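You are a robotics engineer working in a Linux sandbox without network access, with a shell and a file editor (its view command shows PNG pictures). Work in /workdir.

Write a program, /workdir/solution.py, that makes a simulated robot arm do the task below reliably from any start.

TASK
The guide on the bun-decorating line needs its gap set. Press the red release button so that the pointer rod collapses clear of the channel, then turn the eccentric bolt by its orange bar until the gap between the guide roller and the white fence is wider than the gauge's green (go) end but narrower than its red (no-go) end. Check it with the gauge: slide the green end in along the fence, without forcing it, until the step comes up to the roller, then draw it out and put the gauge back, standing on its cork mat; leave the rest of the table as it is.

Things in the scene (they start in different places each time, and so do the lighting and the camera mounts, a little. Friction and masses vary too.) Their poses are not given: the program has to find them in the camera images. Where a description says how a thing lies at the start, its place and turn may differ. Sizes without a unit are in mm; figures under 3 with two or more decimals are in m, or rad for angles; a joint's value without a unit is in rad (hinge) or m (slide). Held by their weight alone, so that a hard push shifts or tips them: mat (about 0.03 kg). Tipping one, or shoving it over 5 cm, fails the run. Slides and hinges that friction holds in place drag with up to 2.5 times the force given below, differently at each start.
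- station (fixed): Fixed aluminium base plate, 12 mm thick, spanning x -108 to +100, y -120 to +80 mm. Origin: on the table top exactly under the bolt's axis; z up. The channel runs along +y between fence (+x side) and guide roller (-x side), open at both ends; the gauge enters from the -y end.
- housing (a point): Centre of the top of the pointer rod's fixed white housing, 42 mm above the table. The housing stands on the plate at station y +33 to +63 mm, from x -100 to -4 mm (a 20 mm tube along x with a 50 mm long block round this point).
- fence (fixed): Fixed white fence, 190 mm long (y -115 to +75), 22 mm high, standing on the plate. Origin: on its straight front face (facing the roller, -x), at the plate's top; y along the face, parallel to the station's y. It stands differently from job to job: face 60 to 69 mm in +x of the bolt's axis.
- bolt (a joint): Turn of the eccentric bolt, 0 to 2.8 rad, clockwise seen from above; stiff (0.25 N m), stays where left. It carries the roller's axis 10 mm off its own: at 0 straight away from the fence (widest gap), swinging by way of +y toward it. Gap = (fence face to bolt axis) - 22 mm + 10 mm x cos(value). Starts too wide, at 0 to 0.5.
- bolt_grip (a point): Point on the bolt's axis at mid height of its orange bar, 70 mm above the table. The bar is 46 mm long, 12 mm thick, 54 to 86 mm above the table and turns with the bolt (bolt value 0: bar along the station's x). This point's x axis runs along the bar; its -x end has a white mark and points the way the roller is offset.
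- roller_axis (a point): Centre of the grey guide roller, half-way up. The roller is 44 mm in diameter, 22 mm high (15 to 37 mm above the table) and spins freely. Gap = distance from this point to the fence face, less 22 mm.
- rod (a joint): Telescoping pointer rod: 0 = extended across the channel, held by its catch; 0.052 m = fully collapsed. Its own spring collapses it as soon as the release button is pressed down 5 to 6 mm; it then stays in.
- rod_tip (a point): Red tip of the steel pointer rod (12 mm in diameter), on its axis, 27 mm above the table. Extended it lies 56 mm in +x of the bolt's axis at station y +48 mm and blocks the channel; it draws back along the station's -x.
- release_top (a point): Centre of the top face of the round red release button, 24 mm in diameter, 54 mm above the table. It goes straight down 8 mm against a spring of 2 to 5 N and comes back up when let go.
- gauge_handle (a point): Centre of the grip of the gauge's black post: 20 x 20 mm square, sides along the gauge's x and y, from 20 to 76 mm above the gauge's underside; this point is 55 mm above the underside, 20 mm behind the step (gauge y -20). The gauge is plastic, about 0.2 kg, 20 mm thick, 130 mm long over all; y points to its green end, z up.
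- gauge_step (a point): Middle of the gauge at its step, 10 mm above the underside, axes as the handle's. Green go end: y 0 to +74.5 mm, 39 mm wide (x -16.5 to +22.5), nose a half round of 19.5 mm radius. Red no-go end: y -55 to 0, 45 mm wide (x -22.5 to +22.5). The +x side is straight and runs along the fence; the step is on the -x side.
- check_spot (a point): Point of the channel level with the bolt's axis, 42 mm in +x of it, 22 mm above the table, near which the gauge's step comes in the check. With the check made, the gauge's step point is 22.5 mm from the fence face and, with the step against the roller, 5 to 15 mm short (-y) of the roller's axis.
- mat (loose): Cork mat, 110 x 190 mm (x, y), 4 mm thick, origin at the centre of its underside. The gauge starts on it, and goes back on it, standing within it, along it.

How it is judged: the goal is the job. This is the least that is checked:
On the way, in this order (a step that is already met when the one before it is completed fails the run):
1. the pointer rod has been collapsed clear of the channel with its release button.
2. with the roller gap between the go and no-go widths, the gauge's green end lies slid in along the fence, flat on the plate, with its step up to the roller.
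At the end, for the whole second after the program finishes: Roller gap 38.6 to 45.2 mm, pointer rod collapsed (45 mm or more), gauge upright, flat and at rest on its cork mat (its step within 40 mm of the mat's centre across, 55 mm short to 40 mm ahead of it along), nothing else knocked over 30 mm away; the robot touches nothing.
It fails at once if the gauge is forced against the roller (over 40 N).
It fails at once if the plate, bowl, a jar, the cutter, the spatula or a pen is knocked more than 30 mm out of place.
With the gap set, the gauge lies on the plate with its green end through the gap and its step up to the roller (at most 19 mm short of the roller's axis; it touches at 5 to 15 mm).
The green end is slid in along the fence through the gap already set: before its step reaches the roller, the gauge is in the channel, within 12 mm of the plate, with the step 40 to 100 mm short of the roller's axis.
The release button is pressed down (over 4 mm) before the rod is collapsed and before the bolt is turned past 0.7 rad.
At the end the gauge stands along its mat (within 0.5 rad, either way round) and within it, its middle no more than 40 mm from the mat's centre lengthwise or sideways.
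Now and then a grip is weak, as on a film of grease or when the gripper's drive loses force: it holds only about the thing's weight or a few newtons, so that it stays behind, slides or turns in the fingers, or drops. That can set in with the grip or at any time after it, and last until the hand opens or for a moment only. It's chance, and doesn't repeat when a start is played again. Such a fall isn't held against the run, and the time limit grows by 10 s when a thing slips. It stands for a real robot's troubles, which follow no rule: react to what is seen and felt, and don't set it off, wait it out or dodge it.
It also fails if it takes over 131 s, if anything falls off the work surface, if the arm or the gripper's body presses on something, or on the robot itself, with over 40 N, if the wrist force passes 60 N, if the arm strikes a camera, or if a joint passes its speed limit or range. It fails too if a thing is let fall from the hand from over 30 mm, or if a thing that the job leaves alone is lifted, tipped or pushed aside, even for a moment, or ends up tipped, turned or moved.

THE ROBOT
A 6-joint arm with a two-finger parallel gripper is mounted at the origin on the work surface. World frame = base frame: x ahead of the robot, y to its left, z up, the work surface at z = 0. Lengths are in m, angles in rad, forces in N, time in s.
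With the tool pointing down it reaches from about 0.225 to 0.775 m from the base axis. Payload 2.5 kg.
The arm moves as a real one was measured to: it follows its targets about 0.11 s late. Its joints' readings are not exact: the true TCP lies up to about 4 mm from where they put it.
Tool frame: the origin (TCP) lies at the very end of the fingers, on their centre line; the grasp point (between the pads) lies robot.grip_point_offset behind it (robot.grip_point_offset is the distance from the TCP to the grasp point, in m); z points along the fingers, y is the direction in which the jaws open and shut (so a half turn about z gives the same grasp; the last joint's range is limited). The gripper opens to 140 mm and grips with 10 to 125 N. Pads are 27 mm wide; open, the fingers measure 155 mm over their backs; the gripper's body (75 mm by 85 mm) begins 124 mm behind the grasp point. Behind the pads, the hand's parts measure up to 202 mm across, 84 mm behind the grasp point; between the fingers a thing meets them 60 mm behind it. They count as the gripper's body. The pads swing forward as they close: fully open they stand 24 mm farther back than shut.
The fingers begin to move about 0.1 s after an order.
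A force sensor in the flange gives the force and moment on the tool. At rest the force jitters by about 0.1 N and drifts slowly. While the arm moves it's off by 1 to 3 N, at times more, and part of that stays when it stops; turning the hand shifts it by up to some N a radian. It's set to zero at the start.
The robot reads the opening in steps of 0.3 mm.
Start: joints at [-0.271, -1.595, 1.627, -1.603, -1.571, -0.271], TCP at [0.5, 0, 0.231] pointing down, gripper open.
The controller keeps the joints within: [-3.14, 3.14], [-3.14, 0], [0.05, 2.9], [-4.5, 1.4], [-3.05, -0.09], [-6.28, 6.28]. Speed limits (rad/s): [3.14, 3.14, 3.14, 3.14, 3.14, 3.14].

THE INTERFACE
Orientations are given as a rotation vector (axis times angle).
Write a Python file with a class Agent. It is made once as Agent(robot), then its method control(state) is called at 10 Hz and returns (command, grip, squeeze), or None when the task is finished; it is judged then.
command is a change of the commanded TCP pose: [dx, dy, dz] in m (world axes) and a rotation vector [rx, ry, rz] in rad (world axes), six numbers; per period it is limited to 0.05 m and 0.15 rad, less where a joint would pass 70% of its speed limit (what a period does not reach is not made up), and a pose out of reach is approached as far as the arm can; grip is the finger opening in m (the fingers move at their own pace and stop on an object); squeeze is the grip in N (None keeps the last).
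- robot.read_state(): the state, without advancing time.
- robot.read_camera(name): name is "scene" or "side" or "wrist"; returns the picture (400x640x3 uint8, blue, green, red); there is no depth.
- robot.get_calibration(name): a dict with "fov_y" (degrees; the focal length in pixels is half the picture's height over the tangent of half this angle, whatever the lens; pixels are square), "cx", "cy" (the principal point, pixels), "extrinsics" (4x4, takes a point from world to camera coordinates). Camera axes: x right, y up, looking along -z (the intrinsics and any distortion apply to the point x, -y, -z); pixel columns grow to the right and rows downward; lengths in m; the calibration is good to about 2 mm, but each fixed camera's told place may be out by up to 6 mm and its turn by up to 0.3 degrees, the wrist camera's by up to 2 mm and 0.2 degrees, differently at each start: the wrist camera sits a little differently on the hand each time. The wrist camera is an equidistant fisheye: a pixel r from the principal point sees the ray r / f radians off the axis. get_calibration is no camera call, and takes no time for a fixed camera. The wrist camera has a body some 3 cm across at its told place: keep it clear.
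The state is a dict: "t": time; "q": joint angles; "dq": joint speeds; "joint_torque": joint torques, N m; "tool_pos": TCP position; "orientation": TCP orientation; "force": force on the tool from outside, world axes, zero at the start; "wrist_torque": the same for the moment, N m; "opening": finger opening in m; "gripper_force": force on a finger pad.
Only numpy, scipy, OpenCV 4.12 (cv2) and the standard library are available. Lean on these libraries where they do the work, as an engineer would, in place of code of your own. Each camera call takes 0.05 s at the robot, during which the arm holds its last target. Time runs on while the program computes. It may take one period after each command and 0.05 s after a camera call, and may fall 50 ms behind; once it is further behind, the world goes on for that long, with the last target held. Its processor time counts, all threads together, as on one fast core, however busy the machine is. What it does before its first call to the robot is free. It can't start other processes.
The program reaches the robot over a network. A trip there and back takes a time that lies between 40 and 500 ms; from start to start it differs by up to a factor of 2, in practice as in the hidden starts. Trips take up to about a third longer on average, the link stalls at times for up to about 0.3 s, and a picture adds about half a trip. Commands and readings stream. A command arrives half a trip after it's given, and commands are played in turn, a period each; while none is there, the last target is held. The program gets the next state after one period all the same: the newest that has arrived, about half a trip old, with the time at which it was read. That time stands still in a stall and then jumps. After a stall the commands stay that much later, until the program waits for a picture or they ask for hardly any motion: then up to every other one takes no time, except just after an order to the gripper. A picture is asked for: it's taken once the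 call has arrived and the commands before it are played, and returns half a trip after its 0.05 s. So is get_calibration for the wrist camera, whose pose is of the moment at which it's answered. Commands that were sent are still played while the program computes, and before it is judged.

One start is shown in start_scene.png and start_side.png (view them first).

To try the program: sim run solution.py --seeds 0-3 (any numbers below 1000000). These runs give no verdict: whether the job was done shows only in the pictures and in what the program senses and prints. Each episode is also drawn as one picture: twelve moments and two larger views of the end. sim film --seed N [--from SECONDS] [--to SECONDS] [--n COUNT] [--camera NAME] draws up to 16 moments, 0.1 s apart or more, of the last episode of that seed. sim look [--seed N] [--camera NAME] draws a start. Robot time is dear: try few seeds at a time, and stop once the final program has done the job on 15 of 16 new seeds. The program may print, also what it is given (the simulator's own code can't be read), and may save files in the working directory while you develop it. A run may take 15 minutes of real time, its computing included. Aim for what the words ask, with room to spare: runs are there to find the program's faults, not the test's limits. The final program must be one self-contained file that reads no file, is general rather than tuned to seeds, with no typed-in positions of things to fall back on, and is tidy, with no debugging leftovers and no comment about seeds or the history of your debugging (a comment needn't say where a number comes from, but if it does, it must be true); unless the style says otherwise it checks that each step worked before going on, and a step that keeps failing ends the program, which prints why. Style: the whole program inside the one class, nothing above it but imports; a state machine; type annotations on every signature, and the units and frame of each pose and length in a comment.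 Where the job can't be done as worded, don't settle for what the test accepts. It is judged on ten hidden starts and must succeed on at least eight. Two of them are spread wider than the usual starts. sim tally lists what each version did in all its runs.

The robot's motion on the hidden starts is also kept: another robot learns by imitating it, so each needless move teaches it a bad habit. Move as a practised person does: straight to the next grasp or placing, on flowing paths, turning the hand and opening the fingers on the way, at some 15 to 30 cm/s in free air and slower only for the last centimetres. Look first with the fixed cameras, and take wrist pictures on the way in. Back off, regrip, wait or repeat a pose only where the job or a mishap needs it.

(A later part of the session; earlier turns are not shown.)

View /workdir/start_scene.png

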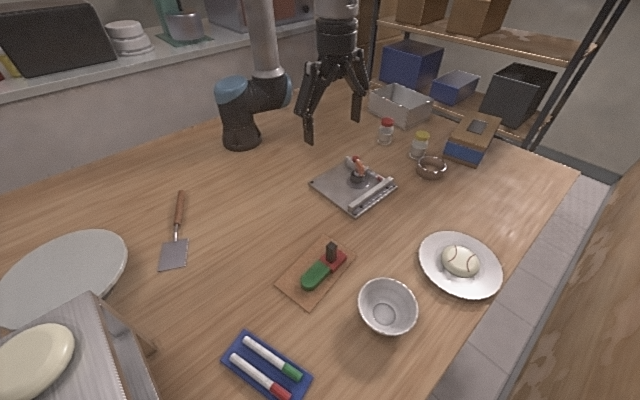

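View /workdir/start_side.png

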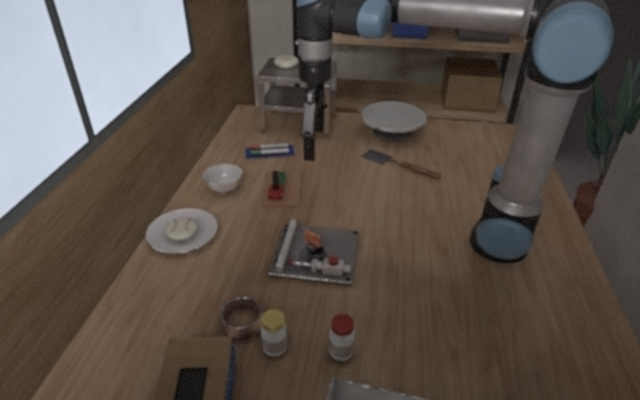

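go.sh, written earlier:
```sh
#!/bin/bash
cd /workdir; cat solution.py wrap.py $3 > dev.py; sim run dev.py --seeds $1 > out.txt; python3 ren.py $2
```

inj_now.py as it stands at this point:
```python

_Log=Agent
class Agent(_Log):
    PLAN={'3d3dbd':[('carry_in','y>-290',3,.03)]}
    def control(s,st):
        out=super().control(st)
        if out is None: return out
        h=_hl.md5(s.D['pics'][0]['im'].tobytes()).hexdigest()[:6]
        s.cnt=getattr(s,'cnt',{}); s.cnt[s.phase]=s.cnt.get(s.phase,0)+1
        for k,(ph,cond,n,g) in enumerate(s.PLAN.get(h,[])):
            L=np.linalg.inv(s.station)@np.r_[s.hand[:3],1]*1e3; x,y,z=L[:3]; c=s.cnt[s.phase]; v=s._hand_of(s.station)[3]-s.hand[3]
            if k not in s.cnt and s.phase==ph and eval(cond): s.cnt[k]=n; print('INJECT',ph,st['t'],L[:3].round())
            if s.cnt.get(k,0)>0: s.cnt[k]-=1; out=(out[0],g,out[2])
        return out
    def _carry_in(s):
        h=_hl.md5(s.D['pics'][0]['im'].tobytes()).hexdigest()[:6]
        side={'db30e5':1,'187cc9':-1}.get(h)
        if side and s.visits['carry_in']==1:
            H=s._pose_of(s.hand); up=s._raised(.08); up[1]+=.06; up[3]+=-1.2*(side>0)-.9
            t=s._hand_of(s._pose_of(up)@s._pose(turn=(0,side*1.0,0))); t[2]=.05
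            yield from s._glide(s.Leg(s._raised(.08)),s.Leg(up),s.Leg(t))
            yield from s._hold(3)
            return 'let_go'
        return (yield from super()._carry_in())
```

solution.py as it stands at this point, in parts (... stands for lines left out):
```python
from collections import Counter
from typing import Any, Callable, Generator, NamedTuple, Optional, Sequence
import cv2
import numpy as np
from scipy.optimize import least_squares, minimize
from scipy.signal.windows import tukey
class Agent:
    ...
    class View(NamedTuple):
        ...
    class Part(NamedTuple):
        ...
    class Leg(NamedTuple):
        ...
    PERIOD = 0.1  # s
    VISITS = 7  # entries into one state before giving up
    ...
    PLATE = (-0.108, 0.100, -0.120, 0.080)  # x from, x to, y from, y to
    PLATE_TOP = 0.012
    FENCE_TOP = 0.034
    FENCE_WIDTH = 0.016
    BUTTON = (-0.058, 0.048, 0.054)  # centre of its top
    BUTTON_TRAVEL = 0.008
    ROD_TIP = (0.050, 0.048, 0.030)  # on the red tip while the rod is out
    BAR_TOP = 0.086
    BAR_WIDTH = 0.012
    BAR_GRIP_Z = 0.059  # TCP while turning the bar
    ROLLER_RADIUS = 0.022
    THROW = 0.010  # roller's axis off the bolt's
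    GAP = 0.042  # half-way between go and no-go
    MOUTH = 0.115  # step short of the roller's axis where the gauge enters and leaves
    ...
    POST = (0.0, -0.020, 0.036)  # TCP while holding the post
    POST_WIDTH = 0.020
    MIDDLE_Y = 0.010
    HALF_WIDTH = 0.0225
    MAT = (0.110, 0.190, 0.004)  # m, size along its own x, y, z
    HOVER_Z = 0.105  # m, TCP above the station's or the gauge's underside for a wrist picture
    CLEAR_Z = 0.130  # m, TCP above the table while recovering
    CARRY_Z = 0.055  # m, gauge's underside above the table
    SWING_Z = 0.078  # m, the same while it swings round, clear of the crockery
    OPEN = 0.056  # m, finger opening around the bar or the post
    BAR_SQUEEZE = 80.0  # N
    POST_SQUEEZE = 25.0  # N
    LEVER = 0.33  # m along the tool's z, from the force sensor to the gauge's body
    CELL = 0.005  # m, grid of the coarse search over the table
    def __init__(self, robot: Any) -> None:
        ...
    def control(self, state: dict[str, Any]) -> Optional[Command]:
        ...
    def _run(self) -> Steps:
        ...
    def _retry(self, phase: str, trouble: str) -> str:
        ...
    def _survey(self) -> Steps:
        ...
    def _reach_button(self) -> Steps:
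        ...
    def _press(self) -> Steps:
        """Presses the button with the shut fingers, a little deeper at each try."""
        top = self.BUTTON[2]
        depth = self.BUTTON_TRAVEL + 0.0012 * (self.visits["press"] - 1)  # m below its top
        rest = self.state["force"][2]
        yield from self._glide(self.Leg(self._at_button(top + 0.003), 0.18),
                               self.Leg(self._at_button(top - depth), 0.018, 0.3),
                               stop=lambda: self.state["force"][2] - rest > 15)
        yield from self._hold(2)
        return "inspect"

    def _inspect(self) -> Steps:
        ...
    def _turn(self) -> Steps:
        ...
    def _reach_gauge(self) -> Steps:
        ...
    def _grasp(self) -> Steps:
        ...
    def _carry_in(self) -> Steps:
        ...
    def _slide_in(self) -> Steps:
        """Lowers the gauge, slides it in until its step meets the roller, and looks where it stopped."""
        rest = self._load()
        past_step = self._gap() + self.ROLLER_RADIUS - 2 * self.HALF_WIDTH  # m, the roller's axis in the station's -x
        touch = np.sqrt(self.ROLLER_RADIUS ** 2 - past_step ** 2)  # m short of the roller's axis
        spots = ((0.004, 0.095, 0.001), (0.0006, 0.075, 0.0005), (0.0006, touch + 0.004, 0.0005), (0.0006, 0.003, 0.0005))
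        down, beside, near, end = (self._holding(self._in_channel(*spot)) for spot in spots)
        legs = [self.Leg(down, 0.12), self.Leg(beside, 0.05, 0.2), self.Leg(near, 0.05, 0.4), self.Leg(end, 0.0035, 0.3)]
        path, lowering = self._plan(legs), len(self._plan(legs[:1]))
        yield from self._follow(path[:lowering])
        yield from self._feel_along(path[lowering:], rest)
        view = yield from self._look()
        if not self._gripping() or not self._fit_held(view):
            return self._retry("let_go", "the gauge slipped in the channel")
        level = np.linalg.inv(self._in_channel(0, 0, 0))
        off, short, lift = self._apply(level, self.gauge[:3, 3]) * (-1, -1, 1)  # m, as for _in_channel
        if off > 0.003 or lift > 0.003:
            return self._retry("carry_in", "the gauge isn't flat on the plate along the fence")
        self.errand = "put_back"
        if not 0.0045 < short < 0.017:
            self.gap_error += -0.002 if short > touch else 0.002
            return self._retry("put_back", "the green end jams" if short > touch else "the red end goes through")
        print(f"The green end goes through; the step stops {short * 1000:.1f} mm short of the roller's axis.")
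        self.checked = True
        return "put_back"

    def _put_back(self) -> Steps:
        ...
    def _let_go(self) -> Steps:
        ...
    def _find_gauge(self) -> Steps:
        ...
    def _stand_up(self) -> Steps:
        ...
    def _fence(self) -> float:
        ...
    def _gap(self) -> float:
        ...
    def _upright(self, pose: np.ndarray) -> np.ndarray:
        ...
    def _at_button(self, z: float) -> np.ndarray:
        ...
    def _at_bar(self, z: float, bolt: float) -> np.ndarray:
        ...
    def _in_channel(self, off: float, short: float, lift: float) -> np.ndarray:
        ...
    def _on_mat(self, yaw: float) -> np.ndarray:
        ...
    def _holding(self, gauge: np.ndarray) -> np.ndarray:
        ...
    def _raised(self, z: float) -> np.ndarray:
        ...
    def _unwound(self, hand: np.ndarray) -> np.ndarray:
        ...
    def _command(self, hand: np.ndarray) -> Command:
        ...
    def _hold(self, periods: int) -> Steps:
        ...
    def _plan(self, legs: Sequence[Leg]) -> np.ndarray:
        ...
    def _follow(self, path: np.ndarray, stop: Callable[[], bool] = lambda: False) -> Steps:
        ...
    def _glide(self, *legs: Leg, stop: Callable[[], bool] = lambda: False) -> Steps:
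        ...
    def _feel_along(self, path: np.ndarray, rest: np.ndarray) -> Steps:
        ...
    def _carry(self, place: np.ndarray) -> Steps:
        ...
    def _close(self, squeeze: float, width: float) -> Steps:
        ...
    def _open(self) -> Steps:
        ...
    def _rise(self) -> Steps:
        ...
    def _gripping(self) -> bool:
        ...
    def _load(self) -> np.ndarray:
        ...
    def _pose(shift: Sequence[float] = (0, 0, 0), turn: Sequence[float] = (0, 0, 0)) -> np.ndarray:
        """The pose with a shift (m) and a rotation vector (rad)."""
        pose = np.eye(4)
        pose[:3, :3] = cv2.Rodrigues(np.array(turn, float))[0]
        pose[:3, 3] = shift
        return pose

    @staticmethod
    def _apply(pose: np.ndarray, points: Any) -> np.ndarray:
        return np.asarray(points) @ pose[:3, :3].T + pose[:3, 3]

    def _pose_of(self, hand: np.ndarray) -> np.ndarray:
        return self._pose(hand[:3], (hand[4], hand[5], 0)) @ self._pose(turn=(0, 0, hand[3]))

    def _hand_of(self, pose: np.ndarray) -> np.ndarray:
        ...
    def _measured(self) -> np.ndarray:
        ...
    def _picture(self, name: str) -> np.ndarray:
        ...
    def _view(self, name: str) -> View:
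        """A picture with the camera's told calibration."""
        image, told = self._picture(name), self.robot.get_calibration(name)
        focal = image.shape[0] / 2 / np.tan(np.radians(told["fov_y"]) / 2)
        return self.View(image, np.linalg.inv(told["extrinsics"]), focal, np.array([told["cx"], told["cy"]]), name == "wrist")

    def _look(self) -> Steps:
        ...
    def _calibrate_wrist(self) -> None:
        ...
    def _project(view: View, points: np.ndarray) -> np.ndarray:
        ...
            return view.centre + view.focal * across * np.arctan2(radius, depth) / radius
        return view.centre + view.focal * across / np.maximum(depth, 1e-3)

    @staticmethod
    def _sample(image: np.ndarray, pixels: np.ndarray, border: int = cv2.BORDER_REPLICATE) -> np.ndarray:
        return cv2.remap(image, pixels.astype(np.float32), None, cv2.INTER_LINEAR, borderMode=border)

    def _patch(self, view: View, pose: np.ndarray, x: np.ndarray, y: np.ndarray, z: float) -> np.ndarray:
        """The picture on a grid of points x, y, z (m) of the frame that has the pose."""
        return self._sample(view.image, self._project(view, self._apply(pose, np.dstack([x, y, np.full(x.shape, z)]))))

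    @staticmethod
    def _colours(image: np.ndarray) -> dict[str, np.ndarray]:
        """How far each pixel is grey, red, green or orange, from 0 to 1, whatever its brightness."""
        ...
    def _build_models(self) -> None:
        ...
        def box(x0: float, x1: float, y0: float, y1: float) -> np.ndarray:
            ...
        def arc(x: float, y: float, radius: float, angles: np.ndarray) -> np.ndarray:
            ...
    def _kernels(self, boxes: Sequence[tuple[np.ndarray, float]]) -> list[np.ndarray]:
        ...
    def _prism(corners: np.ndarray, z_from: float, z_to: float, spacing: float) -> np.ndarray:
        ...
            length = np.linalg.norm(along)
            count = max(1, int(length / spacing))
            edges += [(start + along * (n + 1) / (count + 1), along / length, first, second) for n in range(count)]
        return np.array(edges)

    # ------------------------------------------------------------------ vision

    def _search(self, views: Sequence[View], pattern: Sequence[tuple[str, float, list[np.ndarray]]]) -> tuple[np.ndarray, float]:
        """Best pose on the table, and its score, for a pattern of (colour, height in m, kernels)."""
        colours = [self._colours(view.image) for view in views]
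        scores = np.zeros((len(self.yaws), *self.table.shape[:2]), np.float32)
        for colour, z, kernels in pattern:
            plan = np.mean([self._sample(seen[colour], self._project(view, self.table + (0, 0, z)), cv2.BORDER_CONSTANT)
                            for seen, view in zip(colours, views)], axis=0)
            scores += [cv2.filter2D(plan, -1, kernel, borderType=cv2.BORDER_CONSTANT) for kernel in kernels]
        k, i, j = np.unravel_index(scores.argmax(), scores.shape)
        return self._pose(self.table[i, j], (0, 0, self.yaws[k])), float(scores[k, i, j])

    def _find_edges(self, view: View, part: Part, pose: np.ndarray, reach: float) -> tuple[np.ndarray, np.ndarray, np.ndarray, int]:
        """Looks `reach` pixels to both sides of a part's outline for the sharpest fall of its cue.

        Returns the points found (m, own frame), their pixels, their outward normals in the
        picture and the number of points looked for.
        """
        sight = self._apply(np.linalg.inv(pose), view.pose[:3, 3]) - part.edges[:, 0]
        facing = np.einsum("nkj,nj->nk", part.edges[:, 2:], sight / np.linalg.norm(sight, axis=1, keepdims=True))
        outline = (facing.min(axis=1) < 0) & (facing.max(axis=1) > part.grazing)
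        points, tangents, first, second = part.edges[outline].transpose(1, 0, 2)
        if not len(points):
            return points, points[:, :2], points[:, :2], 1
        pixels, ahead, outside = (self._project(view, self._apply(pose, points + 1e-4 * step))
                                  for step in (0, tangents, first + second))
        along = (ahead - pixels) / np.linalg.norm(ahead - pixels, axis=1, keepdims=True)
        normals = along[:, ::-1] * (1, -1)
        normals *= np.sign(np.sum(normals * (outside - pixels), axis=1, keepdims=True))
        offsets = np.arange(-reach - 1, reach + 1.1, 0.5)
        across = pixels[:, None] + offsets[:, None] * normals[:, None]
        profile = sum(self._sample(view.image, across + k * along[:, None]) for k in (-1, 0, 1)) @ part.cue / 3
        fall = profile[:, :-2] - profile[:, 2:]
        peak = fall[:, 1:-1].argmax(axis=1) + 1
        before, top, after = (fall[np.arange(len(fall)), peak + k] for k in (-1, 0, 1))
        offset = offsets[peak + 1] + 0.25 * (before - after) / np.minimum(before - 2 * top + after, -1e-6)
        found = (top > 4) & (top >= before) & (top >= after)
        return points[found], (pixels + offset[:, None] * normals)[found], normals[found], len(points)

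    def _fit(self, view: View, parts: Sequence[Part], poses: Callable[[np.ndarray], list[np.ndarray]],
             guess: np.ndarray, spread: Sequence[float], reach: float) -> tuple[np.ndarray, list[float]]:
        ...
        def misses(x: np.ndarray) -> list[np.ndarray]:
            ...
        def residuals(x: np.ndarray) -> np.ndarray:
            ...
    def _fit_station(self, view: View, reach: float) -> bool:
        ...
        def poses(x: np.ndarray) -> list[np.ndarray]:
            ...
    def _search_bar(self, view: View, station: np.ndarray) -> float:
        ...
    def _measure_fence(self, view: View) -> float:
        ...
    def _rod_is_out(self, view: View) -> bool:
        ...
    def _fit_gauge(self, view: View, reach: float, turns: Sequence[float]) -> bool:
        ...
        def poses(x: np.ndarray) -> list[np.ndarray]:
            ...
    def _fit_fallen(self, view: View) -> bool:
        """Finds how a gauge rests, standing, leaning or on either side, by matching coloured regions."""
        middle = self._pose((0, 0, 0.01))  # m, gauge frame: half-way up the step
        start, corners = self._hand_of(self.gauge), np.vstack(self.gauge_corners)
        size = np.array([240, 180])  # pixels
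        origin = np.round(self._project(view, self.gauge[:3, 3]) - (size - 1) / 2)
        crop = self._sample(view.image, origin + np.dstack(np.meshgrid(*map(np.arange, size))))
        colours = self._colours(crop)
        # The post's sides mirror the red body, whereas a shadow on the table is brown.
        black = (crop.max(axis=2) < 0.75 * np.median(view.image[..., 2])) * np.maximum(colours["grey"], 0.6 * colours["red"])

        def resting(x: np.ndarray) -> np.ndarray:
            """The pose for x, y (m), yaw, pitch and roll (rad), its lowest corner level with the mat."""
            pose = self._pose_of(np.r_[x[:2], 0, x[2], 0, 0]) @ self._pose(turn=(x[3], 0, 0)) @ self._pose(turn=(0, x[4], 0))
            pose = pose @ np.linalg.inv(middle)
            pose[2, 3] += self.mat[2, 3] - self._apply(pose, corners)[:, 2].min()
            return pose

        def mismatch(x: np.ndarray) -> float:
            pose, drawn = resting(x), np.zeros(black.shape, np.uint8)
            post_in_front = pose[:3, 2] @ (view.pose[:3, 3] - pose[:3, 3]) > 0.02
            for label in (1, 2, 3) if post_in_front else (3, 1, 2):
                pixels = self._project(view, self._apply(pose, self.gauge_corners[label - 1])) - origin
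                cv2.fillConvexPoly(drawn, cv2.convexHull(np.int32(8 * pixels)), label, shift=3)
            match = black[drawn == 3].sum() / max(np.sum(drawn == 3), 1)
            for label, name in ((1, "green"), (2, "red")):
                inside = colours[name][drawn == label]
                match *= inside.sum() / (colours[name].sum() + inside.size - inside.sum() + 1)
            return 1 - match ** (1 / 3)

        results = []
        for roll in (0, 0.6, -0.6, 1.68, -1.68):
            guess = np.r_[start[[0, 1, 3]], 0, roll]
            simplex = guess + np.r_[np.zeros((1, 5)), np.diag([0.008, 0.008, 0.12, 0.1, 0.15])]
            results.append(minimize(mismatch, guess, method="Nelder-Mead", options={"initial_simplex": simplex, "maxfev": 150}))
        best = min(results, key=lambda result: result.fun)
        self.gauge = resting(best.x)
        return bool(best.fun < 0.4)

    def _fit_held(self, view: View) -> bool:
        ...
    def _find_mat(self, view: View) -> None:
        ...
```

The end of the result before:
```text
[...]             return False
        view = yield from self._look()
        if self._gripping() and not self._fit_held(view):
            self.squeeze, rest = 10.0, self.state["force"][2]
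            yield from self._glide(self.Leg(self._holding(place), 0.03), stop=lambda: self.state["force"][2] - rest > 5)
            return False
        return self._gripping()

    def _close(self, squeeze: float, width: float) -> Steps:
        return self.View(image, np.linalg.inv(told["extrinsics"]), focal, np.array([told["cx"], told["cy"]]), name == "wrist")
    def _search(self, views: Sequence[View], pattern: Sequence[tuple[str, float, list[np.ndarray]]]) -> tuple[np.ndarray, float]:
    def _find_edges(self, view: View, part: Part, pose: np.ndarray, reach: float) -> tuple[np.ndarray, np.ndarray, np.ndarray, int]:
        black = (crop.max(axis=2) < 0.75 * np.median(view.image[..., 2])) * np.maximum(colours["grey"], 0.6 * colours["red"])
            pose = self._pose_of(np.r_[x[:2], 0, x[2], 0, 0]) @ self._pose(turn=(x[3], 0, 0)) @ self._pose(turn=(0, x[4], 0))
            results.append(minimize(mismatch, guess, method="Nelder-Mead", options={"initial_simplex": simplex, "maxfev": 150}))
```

```bash
cd /workdir; python3 - <<'E'
s=open('solution.py').read()
def rep(a,b):
    global s
    assert s.count(a)==1,(a,s.count(a)); s=s.replace(a,b)
rep('0.0012 * (self.visits["press"] - 1)','0.0012 * min(self.visits["press"] - 1, 2)')
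rep('''        spots = ((0.004, 0.095, 0.001), (0.0006, 0.075, 0.0005), (0.0006, touch + 0.004, 0.0005), (0.0006, 0.003, 0.0005))
''','''        spots = ((0.004, 0.095, 0.001), (0.0006, 0.075, 0.0005),  # m, as for _in_channel
                 (0.0006, touch + 0.004, 0.0005), (0.0006, 0.003, 0.0005))
''')
rep("self.Leg(beside, 0.05, 0.2), self.Leg(near, 0.05, 0.4), self.Leg(end, 0.0035, 0.3)]","self.Leg(beside, 0.05, 0.2),\n                self.Leg(near, 0.05, 0.4), self.Leg(end, 0.0035, 0.3)]")
rep('''        return self.View(image, np.linalg.inv(told["extrinsics"]), focal, np.array([told["cx"], told["cy"]]), name == "wrist")''','''        centre = np.array([told["cx"], told["cy"]])
        return self.View(image, np.linalg.inv(told["extrinsics"]), focal, centre, name == "wrist")''')
rep("def _search(self, views: Sequence[View], pattern:","def _search(self, views: Sequence[View],\n                pattern:")
rep("pose: np.ndarray, reach: float) -> tuple[np.ndarray, np.ndarray, np.ndarray, int]:","pose: np.ndarray,\n                    reach: float) -> tuple[np.ndarray, np.ndarray, np.ndarray, int]:")
rep('''        black = (crop.max(axis=2) < 0.75 * np.median(view.image[..., 2])) * np.maximum(''','''        dark = crop.max(axis=2) < 0.75 * np.median(view.image[..., 2])
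        black = dark * np.maximum(''')
rep('''            pose = self._pose_of(np.r_[x[:2], 0, x[2], 0, 0]) @ self._pose(turn=(x[3], 0, 0)) @ self._pose(turn=(0, x[4], 0))
            pose = pose @ np.linalg.inv(middle)
''','''            pose = (self._pose((x[0], x[1], 0), (0, 0, x[2])) @ self._pose(turn=(x[3], 0, 0))
                    @ self._pose(turn=(0, x[4], 0)) @ np.linalg.inv(middle))
''')
rep('''            results.append(minimize(mismatch, guess, method="Nelder-Mead", options={"initial_simplex": simplex, "maxfev": 150}))''','''            options = {"initial_simplex": simplex, "maxfev": 150}
            results.append(minimize(mismatch, guess, method="Nelder-Mead", options=options))''')
open('solution.py','w').write(s)
E
awk 'length>120' solution.py; sed -n '/-- models/,$p' solution.py
python3 - <<'E'
s=open('/workdir/inj_now.py').read()
s=s.replace("{'3d3dbd':[('carry_in','y>-290',3,.03)]}","{'02da9d':[('carry_in','y>-250',1,.0215)]}").replace("{'db30e5':1,'187cc9':-1}","{'187cc9':-1}")
open('/workdir/inj_now.py','w').write(s)
E
./go.sh 2,7 f inj_now.py
```

```text
    # ------------------------------------------------------------------ models

    def _build_models(self) -> None:
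        """Outlines and colour patterns of the things, each in its own frame (m)."""
        def box(x0: float, x1: float, y0: float, y1: float) -> np.ndarray:
            return np.array([(x0, y0), (x1, y0), (x1, y1), (x0, y1)])

        def arc(x: float, y: float, radius: float, angles: np.ndarray) -> np.ndarray:
            return np.c_[x + radius * np.cos(angles), y + radius * np.sin(angles)]

        grey, orange, red, green, dark = (1, 0, -1), (-1, 0, 1), (1, -2, 1), (-1, 2, -1), (-1 / 3, -1 / 3, -1 / 3)
        plate, (x, y, z), outward = np.array(self.PLATE), self.BUTTON, np.array([-1, 1, -1, 1])
        # Rounded edges and blur make the outlines look smaller than the things are.
        self.station_parts = [
            self.Part(self._prism(box(*plate - 0.00095 * outward), 0, self.PLATE_TOP, 0.007), grey),
            self.Part(self._prism(arc(x, y, 0.0115, np.arange(16) * np.pi / 8), z, z, 0.005), red),
            self.Part(self._prism(box(-0.0225, 0.0225, -0.0058, 0.0058), self.BAR_TOP, self.BAR_TOP, 0.0025), orange)]
        go = np.r_[[(-0.016, 0), (0.022, 0)], arc(0.003, 0.055, 0.019, np.linspace(0, np.pi, 17))]
        no_go, post = box(-0.022, 0.022, -0.0545, 0), box(-0.0095, 0.0095, -0.0295, -0.0105)
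        self.gauge_parts = [self.Part(self._prism(go, 0, 0.02, 0.003), green, 0.5),
                            self.Part(self._prism(no_go, 0, 0.02, 0.003), red, 0.5),
                            self.Part(self._prism(post, 0.076, 0.076, 0.002), dark)]
        self.gauge_corners = [np.array([(*corner, z) for corner in corners for z in heights])
                              for corners, heights in ((go, (0, 0.02)), (no_go, (0, 0.02)), (post, (0.02, 0.076)))]
        pads = [self._prism(box(-0.0125, 0.0125, side, side + 0.0065), 0.026, 0.06, 0.002) for side in (0.07, -0.0765)]
        self.pads = [self.Part(edges[edges[:, 0, 2] < 0.055], dark) for edges in pads]  # hand frame, fully open

        x_grid, y_grid = np.mgrid[0.15:0.9:self.CELL, -0.6:0.6:self.CELL]
        self.table = np.dstack([x_grid, y_grid, 0 * x_grid])  # world
        self.yaws = np.radians(np.arange(-180, 180, 5))
        spot = 0.008 * outward
        self.station_pattern = [
            ("grey", 0.01, self._kernels([(plate, 3.0), (plate + 0.02 * outward, -3.0)])),
            ("red", z, self._kernels([(spot + (x, x, y, y), 0.5)])),
            ("orange", 0.07, self._kernels([(spot, 0.5)]))]
        ends = {"green": np.array([-0.0165, 0.0225, 0, 0.07]), "red": np.array([-0.0225, 0.0225, -0.055, 0])}
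        self.gauge_pattern = [(colour, 0.016, self._kernels([(end, 1.5), (end + 0.012 * outward, -1.0)]))
                              for colour, end in ends.items()]

    def _kernels(self, boxes: Sequence[tuple[np.ndarray, float]]) -> list[np.ndarray]:
        """For each yaw, a kernel of weighted boxes (x from, x to, y from, y to; m, own frame)."""
        size = int(max(np.hypot(np.abs(box[:2]).max(), np.abs(box[2:]).max()) for box, _ in boxes) / self.CELL) + 1
        u, v = np.mgrid[-size:size + 1, -size:size + 1] * self.CELL
        kernels = []
        for yaw in self.yaws:
            x, y = np.cos(yaw) * u + np.sin(yaw) * v, np.cos(yaw) * v - np.sin(yaw) * u
            kernel = np.zeros(u.shape, np.float32)
            for (x0, x1, y0, y1), weight in boxes:
                inside = np.clip(0.5 + np.minimum.reduce([x - x0, x1 - x, y - y0, y1 - y]) / self.CELL, 0, 1)
                kernel += weight * inside / inside.sum()
            kernels.append(kernel)
        return kernels

    @staticmethod
    def _prism(corners: np.ndarray, z_from: float, z_to: float, spacing: float) -> np.ndarray:
        """Edge samples, `spacing` apart, of an upright convex prism (m, own frame; corners anticlockwise)."""
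        corners, up = np.c_[corners, np.zeros(len(corners))], np.array([0.0, 0.0, 1.0])
        sides = np.roll(corners, -1, axis=0) - corners
        normals = np.cross(sides, up) / np.linalg.norm(sides, axis=1, keepdims=True)
        lines = []
        for k in range(len(corners)):
            lines.append((corners[k] + z_to * up, sides[k], normals[k], up))
            lines.append((corners[k] + z_from * up, sides[k], normals[k], -up))
            if z_to > z_from:
                lines.append((corners[k] + z_from * up, (z_to - z_from) * up, normals[k], normals[k - 1]))
        edges = []
        for start, along, first, second in lines:
            length = np.linalg.norm(along)
            count = max(1, int(length / spacing))
            edges += [(start + along * (n + 1) / (count + 1), along / length, first, second) for n in range(count)]
        return np.array(edges)

    # ------------------------------------------------------------------ vision

    def _search(self, views: Sequence[View],
                pattern: Sequence[tuple[str, float, list[np.ndarray]]]) -> tuple[np.ndarray, float]:
        """Best pose on the table, and its score, for a pattern of (colour, height in m, kernels)."""
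        colours = [self._colours(view.image) for view in views]
        scores = np.zeros((len(self.yaws), *self.table.shape[:2]), np.float32)
        for colour, z, kernels in pattern:
            plan = np.mean([self._sample(seen[colour], self._project(view, self.table + (0, 0, z)), cv2.BORDER_CONSTANT)
                            for seen, view in zip(colours, views)], axis=0)
            scores += [cv2.filter2D(plan, -1, kernel, borderType=cv2.BORDER_CONSTANT) for kernel in kernels]
        k, i, j = np.unravel_index(scores.argmax(), scores.shape)
        return self._pose(self.table[i, j], (0, 0, self.yaws[k])), float(scores[k, i, j])

    def _find_edges(self, view: View, part: Part, pose: np.ndarray,
                    reach: float) -> tuple[np.ndarray, np.ndarray, np.ndarray, int]:
        """Looks `reach` pixels to both sides of a part's outline for the sharpest fall of its cue.

        Returns the points found (m, own frame), their pixels, their outward normals in the
        picture and the number of points looked for.
        """
        sight = self._apply(np.linalg.inv(pose), view.pose[:3, 3]) - part.edges[:, 0]
        facing = np.einsum("nkj,nj->nk", part.edges[:, 2:], sight / np.linalg.norm(sight, axis=1, keepdims=True))
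        outline = (facing.min(axis=1) < 0) & (facing.max(axis=1) > part.grazing)
        points, tangents, first, second = part.edges[outline].transpose(1, 0, 2)
        if not len(points):
            return points, points[:, :2], points[:, :2], 1
        pixels, ahead, outside = (self._project(view, self._apply(pose, points + 1e-4 * step))
                                  for step in (0, tangents, first + second))
        along = (ahead - pixels) / np.linalg.norm(ahead - pixels, axis=1, keepdims=True)
        normals = along[:, ::-1] * (1, -1)
        normals *= np.sign(np.sum(normals * (outside - pixels), axis=1, keepdims=True))
        offsets = np.arange(-reach - 1, reach + 1.1, 0.5)
        across = pixels[:, None] + offsets[:, None] * normals[:, None]
        profile = sum(self._sample(view.image, across + k * along[:, None]) for k in (-1, 0, 1)) @ part.cue / 3
        fall = profile[:, :-2] - profile[:, 2:]
        peak = fall[:, 1:-1].argmax(axis=1) + 1
        before, top, after = (fall[np.arange(len(fall)), peak + k] for k in (-1, 0, 1))
        offset = offsets[peak + 1] + 0.25 * (before - after) / np.minimum(before - 2 * top + after, -1e-6)
        found = (top > 4) & (top >= before) & (top >= after)
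        return points[found], (pixels + offset[:, None] * normals)[found], normals[found], len(points)

    def _fit(self, view: View, parts: Sequence[Part], poses: Callable[[np.ndarray], list[np.ndarray]],
             guess: np.ndarray, spread: Sequence[float], reach: float) -> tuple[np.ndarray, list[float]]:
        """Fits the parameters that pose the parts to outlines up to `reach` pixels from the guess.

        Returns them, and the share of each part's outline that was seen where the fit puts it.
        """
        def misses(x: np.ndarray) -> list[np.ndarray]:
            return [np.sum((self._project(view, self._apply(pose, points)) - pixels) * normals, axis=1)
                    for pose, (points, pixels, normals, _) in zip(poses(x), edges)]

        def residuals(x: np.ndarray) -> np.ndarray:
            # A Cauchy loss on the outlines only, so that the guess keeps its full pull.
            miss, scale = np.concatenate(misses(x)), max(0.6, window / 4)
            return np.r_[1.4 * scale * np.sign(miss) * np.sqrt(np.log1p((miss / scale) ** 2)), (x - guess) / spread]

        x = guess
        for window in np.geomspace(reach, 2.5, 4):
            edges = [self._find_edges(view, part, pose, window) for part, pose in zip(parts, poses(x))]
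            x = least_squares(residuals, x, x_scale=spread, max_nfev=6).x
        return x, [float(np.sum(np.abs(miss) < 1.5) / found[3]) for miss, found in zip(misses(x), edges)]

    def _fit_station(self, view: View, reach: float) -> bool:
        """Refines the station's pose, the bolt's angle and the fence's place."""
        def poses(x: np.ndarray) -> list[np.ndarray]:
            station = self._pose(x[:3], (0, 0, x[3]))
            return [station, station, station @ self._pose(turn=(0, 0, -x[4]))]

        spread = np.array([0.01, 0.01, 0.005, 0.1, 0.3])
        x, _ = self._fit(view, self.station_parts[:2], lambda x: poses(x)[:2],
                         np.r_[self._hand_of(self.station)[:4], 0], spread, reach)
        x[4] = self._search_bar(view, poses(x)[0])
        x, seen = self._fit(view, self.station_parts, poses, x, spread, 4)
        if seen[0] < 0.35 or seen[2] < 0.3:
            return False
        self.station, self.bolt = poses(x)[0], float(x[4])
        self.fence_readings.append(self._measure_fence(view))
        return True

    def _search_bar(self, view: View, station: np.ndarray) -> float:
        """The bolt angle (rad) at which the bar's top covers the most orange."""
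        angles = np.arange(-0.15, 2.95, 0.04)[:, None]
        along, across = (grid.ravel() for grid in np.mgrid[-0.021:0.022:0.002, -0.004:0.005:0.004])
        x, y = along * np.cos(angles) + across * np.sin(angles), across * np.cos(angles) - along * np.sin(angles)
        orange = self._patch(view, station, x, y, self.BAR_TOP) @ (-1, 0, 1)
        return float(angles[orange.mean(axis=1).argmax(), 0])

    def _measure_fence(self, view: View) -> float:
        """The fence's face (m along the station's x), as the first of the two edges of its top."""
        step = 0.0001  # m
        y, x = np.mgrid[-0.105:0.065:0.002, 0.058:0.071 + self.FENCE_WIDTH:step]
        grey = self._patch(view, self.station, x, y, self.FENCE_TOP).mean(axis=2)
        slope = np.abs(np.median(cv2.Sobel(cv2.GaussianBlur(grey, (0, 0), 3, sigmaY=1), -1, 1, 0), axis=0))
        width = round(self.FENCE_WIDTH / step)
        bloom = 0.0005  # m by which the white top looks to reach past the face
        return float(x[0, np.argmax(np.sqrt(slope[:-width]) + np.sqrt(slope[width:]))]) + bloom

    def _rod_is_out(self, view: View) -> bool:
        x, y = np.mgrid[-0.004:0.0041:0.001, -0.004:0.0041:0.001]
        tip = self._patch(view, self.station, x + self.ROD_TIP[0], y + self.ROD_TIP[1], self.ROD_TIP[2])
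        return bool(self._colours(tip)["red"].mean() > 0.25)

    def _fit_gauge(self, view: View, reach: float, turns: Sequence[float]) -> bool:
        """Refines the gauge's pose, which may be out by about `turns` (rad, about its own axes)."""
        def poses(x: np.ndarray) -> list[np.ndarray]:
            return [self.gauge @ self._pose(x[:3], x[3:])] * len(self.gauge_parts)

        x, seen = self._fit(view, self.gauge_parts, poses, np.zeros(6), (0.01, 0.01, 0.01, *turns), reach)
        self.gauge = poses(x)[0]
        return seen[0] > 0.5 and seen[1] > 0.3

    def _fit_fallen(self, view: View) -> bool:
        """Finds how a gauge rests, standing, leaning or on either side, by matching coloured regions."""
        middle = self._pose((0, 0, 0.01))  # m, gauge frame: half-way up the step
        start, corners = self._hand_of(self.gauge), np.vstack(self.gauge_corners)
        size = np.array([240, 180])  # pixels
        origin = np.round(self._project(view, self.gauge[:3, 3]) - (size - 1) / 2)
        crop = self._sample(view.image, origin + np.dstack(np.meshgrid(*map(np.arange, size))))
        colours = self._colours(crop)
        # The post's sides mirror the red body, whereas a shadow on the table is brown.
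        dark = crop.max(axis=2) < 0.75 * np.median(view.image[..., 2])
        black = dark * np.maximum(colours["grey"], 0.6 * colours["red"])

        def resting(x: np.ndarray) -> np.ndarray:
            """The pose for x, y (m), yaw, pitch and roll (rad), its lowest corner level with the mat."""
            pose = (self._pose((x[0], x[1], 0), (0, 0, x[2])) @ self._pose(turn=(x[3], 0, 0))
                    @ self._pose(turn=(0, x[4], 0)) @ np.linalg.inv(middle))
            pose[2, 3] += self.mat[2, 3] - self._apply(pose, corners)[:, 2].min()
            return pose

        def mismatch(x: np.ndarray) -> float:
            pose, drawn = resting(x), np.zeros(black.shape, np.uint8)
            post_in_front = pose[:3, 2] @ (view.pose[:3, 3] - pose[:3, 3]) > 0.02
            for label in (1, 2, 3) if post_in_front else (3, 1, 2):
                pixels = self._project(view, self._apply(pose, self.gauge_corners[label - 1])) - origin
                cv2.fillConvexPoly(drawn, cv2.convexHull(np.int32(8 * pixels)), label, shift=3)
            match = black[drawn == 3].sum() / max(np.sum(drawn == 3), 1)
            for label, name in ((1, "green"), (2, "red")):
                inside = colours[name][drawn == label]
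                match *= inside.sum() / (colours[name].sum() + inside.size - inside.sum() + 1)
            return 1 - match ** (1 / 3)

        results = []
        for roll in (0, 0.6, -0.6, 1.68, -1.68):
            guess = np.r_[start[[0, 1, 3]], 0, roll]
            simplex = guess + np.r_[np.zeros((1, 5)), np.diag([0.008, 0.008, 0.12, 0.1, 0.15])]
            options = {"initial_simplex": simplex, "maxfev": 150}
            results.append(minimize(mismatch, guess, method="Nelder-Mead", options=options))
        best = min(results, key=lambda result: result.fun)
        self.gauge = resting(best.x)
        return bool(best.fun < 0.4)

    def _fit_held(self, view: View) -> bool:
        """Finds the gauge in the fingers. Returns whether it sits square and hasn't slid far."""
        hand = self._measured()
        self.gauge = hand @ self.held
        if not self._fit_gauge(view, 8, (0.005, 0.1, 0.01)):
            return False
        held = np.linalg.inv(hand) @ self.gauge
        if np.abs(cv2.Rodrigues(held[:3, :3])[0]).max() > 0.055 or held[2, 3] + self.POST[2] < -0.015:
            return False
        top = np.array([0, 0, 0.02])  # m, gauge frame: the face whose outline was seen
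        self.held = self._pose(self._apply(held, top) - top)
        return True

    def _find_mat(self, view: View) -> None:
        """Finds the mat under the gauge by its four edges: cork is a little redder than the table."""
        step = 0.0025  # m
        across, along, slack = (round(size / step) for size in (self.MAT[0] / 2, self.MAT[1] / 2, 0.045))
        x, y = np.mgrid[-across - slack:across + slack + 1, -along - slack:along + slack + 1] * step
        best = -np.inf
        for yaw in np.arange(-0.6, 0.61, 0.03):
            frame = self.gauge @ self._pose((0, self.MIDDLE_Y, 0), (0, 0, yaw))
            blue, green, red = cv2.split(cv2.log(self._patch(view, frame, x, y, 0.0) + 4))
            brown = cv2.erode(((np.abs(red - green - 0.25) < 0.15) & (green - blue > 0.1)).astype(np.float32), None)
            rise_x, rise_y = (brown * np.clip(slope, -0.015, 0.015) for slope in np.gradient(red - blue))
            sides = cv2.blur(rise_x, (2 * along + 1, 1))[:, along:-along]
            ends = cv2.blur(rise_y, (1, 2 * across + 1))[across:-across]
            score = sides[:-2 * across] - sides[2 * across:] + ends[:, :-2 * along] - ends[:, 2 * along:]
            if score.max() > best:
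                best, (i, j) = score.max(), np.unravel_index(score.argmax(), score.shape)
                self.mat = frame @ self._pose(((i - slack) * step, (j - slack) * step, 0))
        self.mat[2, 3] = (self.gauge[2, 3] + self.station[2, 3] + self.MAT[2]) / 2
seed 2: ran (36.31 s, 1.32 s of it while the program computed)
  peaks (forces smoothed over 0.04 s; joint_speed as a share of its limit): {'wrist_N': 9.0, 'joint_speed': 0.58}
  printed:
    INJECT carry_in 16.2 [  40. -237.   91.]
    16.8 s, carry_in: the gauge slipped on the way to the channel; going to let_go.
    The green end goes through; the step stops 10.5 mm short of the roller's axis.
    Done: gap set to 42.2 mm and checked, gauge back on its mat.
    FILE 02da9d
seed 7: ran (39.93 s, 1.41 s of it while the program computed)
  peaks (forces smoothed over 0.04 s; joint_speed as a share of its limit): {'wrist_N': 10.41, 'joint_speed': 0.7}
  printed:
    The green end goes through; the step stops 9.9 mm short of the roller's axis.
    Done: gap set to 42.2 mm and checked, gauge back on its mat.
    FILE 187cc9
seed 2 drawn, picture: /workdir/pics/film_35_2.png
seed 7 drawn, picture: /workdir/pics/film_35_7.png
2 run
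```

```bash
cd /workdir; python3 - <<'E'
s=open('/workdir/inj_now.py').read()
s=s.replace("{'02da9d':[('carry_in','y>-250',1,.0215)]}","{}").replace("side*1.0,","side*1.2,").replace("t[2]=.05","t[2]=.042")
s+='''    def _carry(s,place):
        h=_hl.md5(s.D['pics'][0]['im'].tobytes()).hexdigest()[:6]
        return (yield from super()._carry(place))
    def _grasp(s):
        h=_hl.md5(s.D['pics'][0]['im'].tobytes()).hexdigest()[:6]
        if h=='02da9d' and s.visits['grasp']==1: s.gauge=s._pose((0,0,.022))@s.gauge; print('INJECT high grip')
        if h=='02da9d' and s.visits['grasp']==2: s.gauge=s._pose((0,0,.008))@s.gauge; print('INJECT slightly high grip')
        return (yield from super()._grasp())
'''
open('/workdir/inj_now.py','w').write(s)
E
./go.sh 2,7 g inj_now.py
```

```text
seed 2: stopped at 18.50 s: the force at the wrist passed 60 N (18.5 s, 0.66 s of it while the program computed)
  peaks (forces smoothed over 0.04 s; joint_speed as a share of its limit): {'wrist_N': 60.65, 'joint_speed': 0.57}
  printed:
    INJECT high grip
seed 7: ran (38.96 s, 4.28 s of it while the program computed)
  peaks (forces smoothed over 0.04 s; joint_speed as a share of its limit): {'wrist_N': 8.42, 'joint_speed': 0.7}
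  printed:
    23.5 s, reach_gauge: can't make out how the gauge lies; going to find_gauge.
    25.9 s, reach_gauge: can't make out how the gauge lies; going to find_gauge.
    28.5 s, reach_gauge: can't make out how the gauge lies; going to find_gauge.
    31.1 s, reach_gauge: can't make out how the gauge lies; going to find_gauge.
    33.4 s, reach_gauge: can't make out how the gauge lies; going to find_gauge.
    35.9 s, reach_gauge: can't make out how the gauge lies; going to find_gauge.
    Giving up at reach_gauge: can't make out how the gauge lies.
    FILE 187cc9
seed 2 drawn, picture: /workdir/pics/film_37_2.png
seed 7 drawn, picture: /workdir/pics/film_37_7.png
2 run
```

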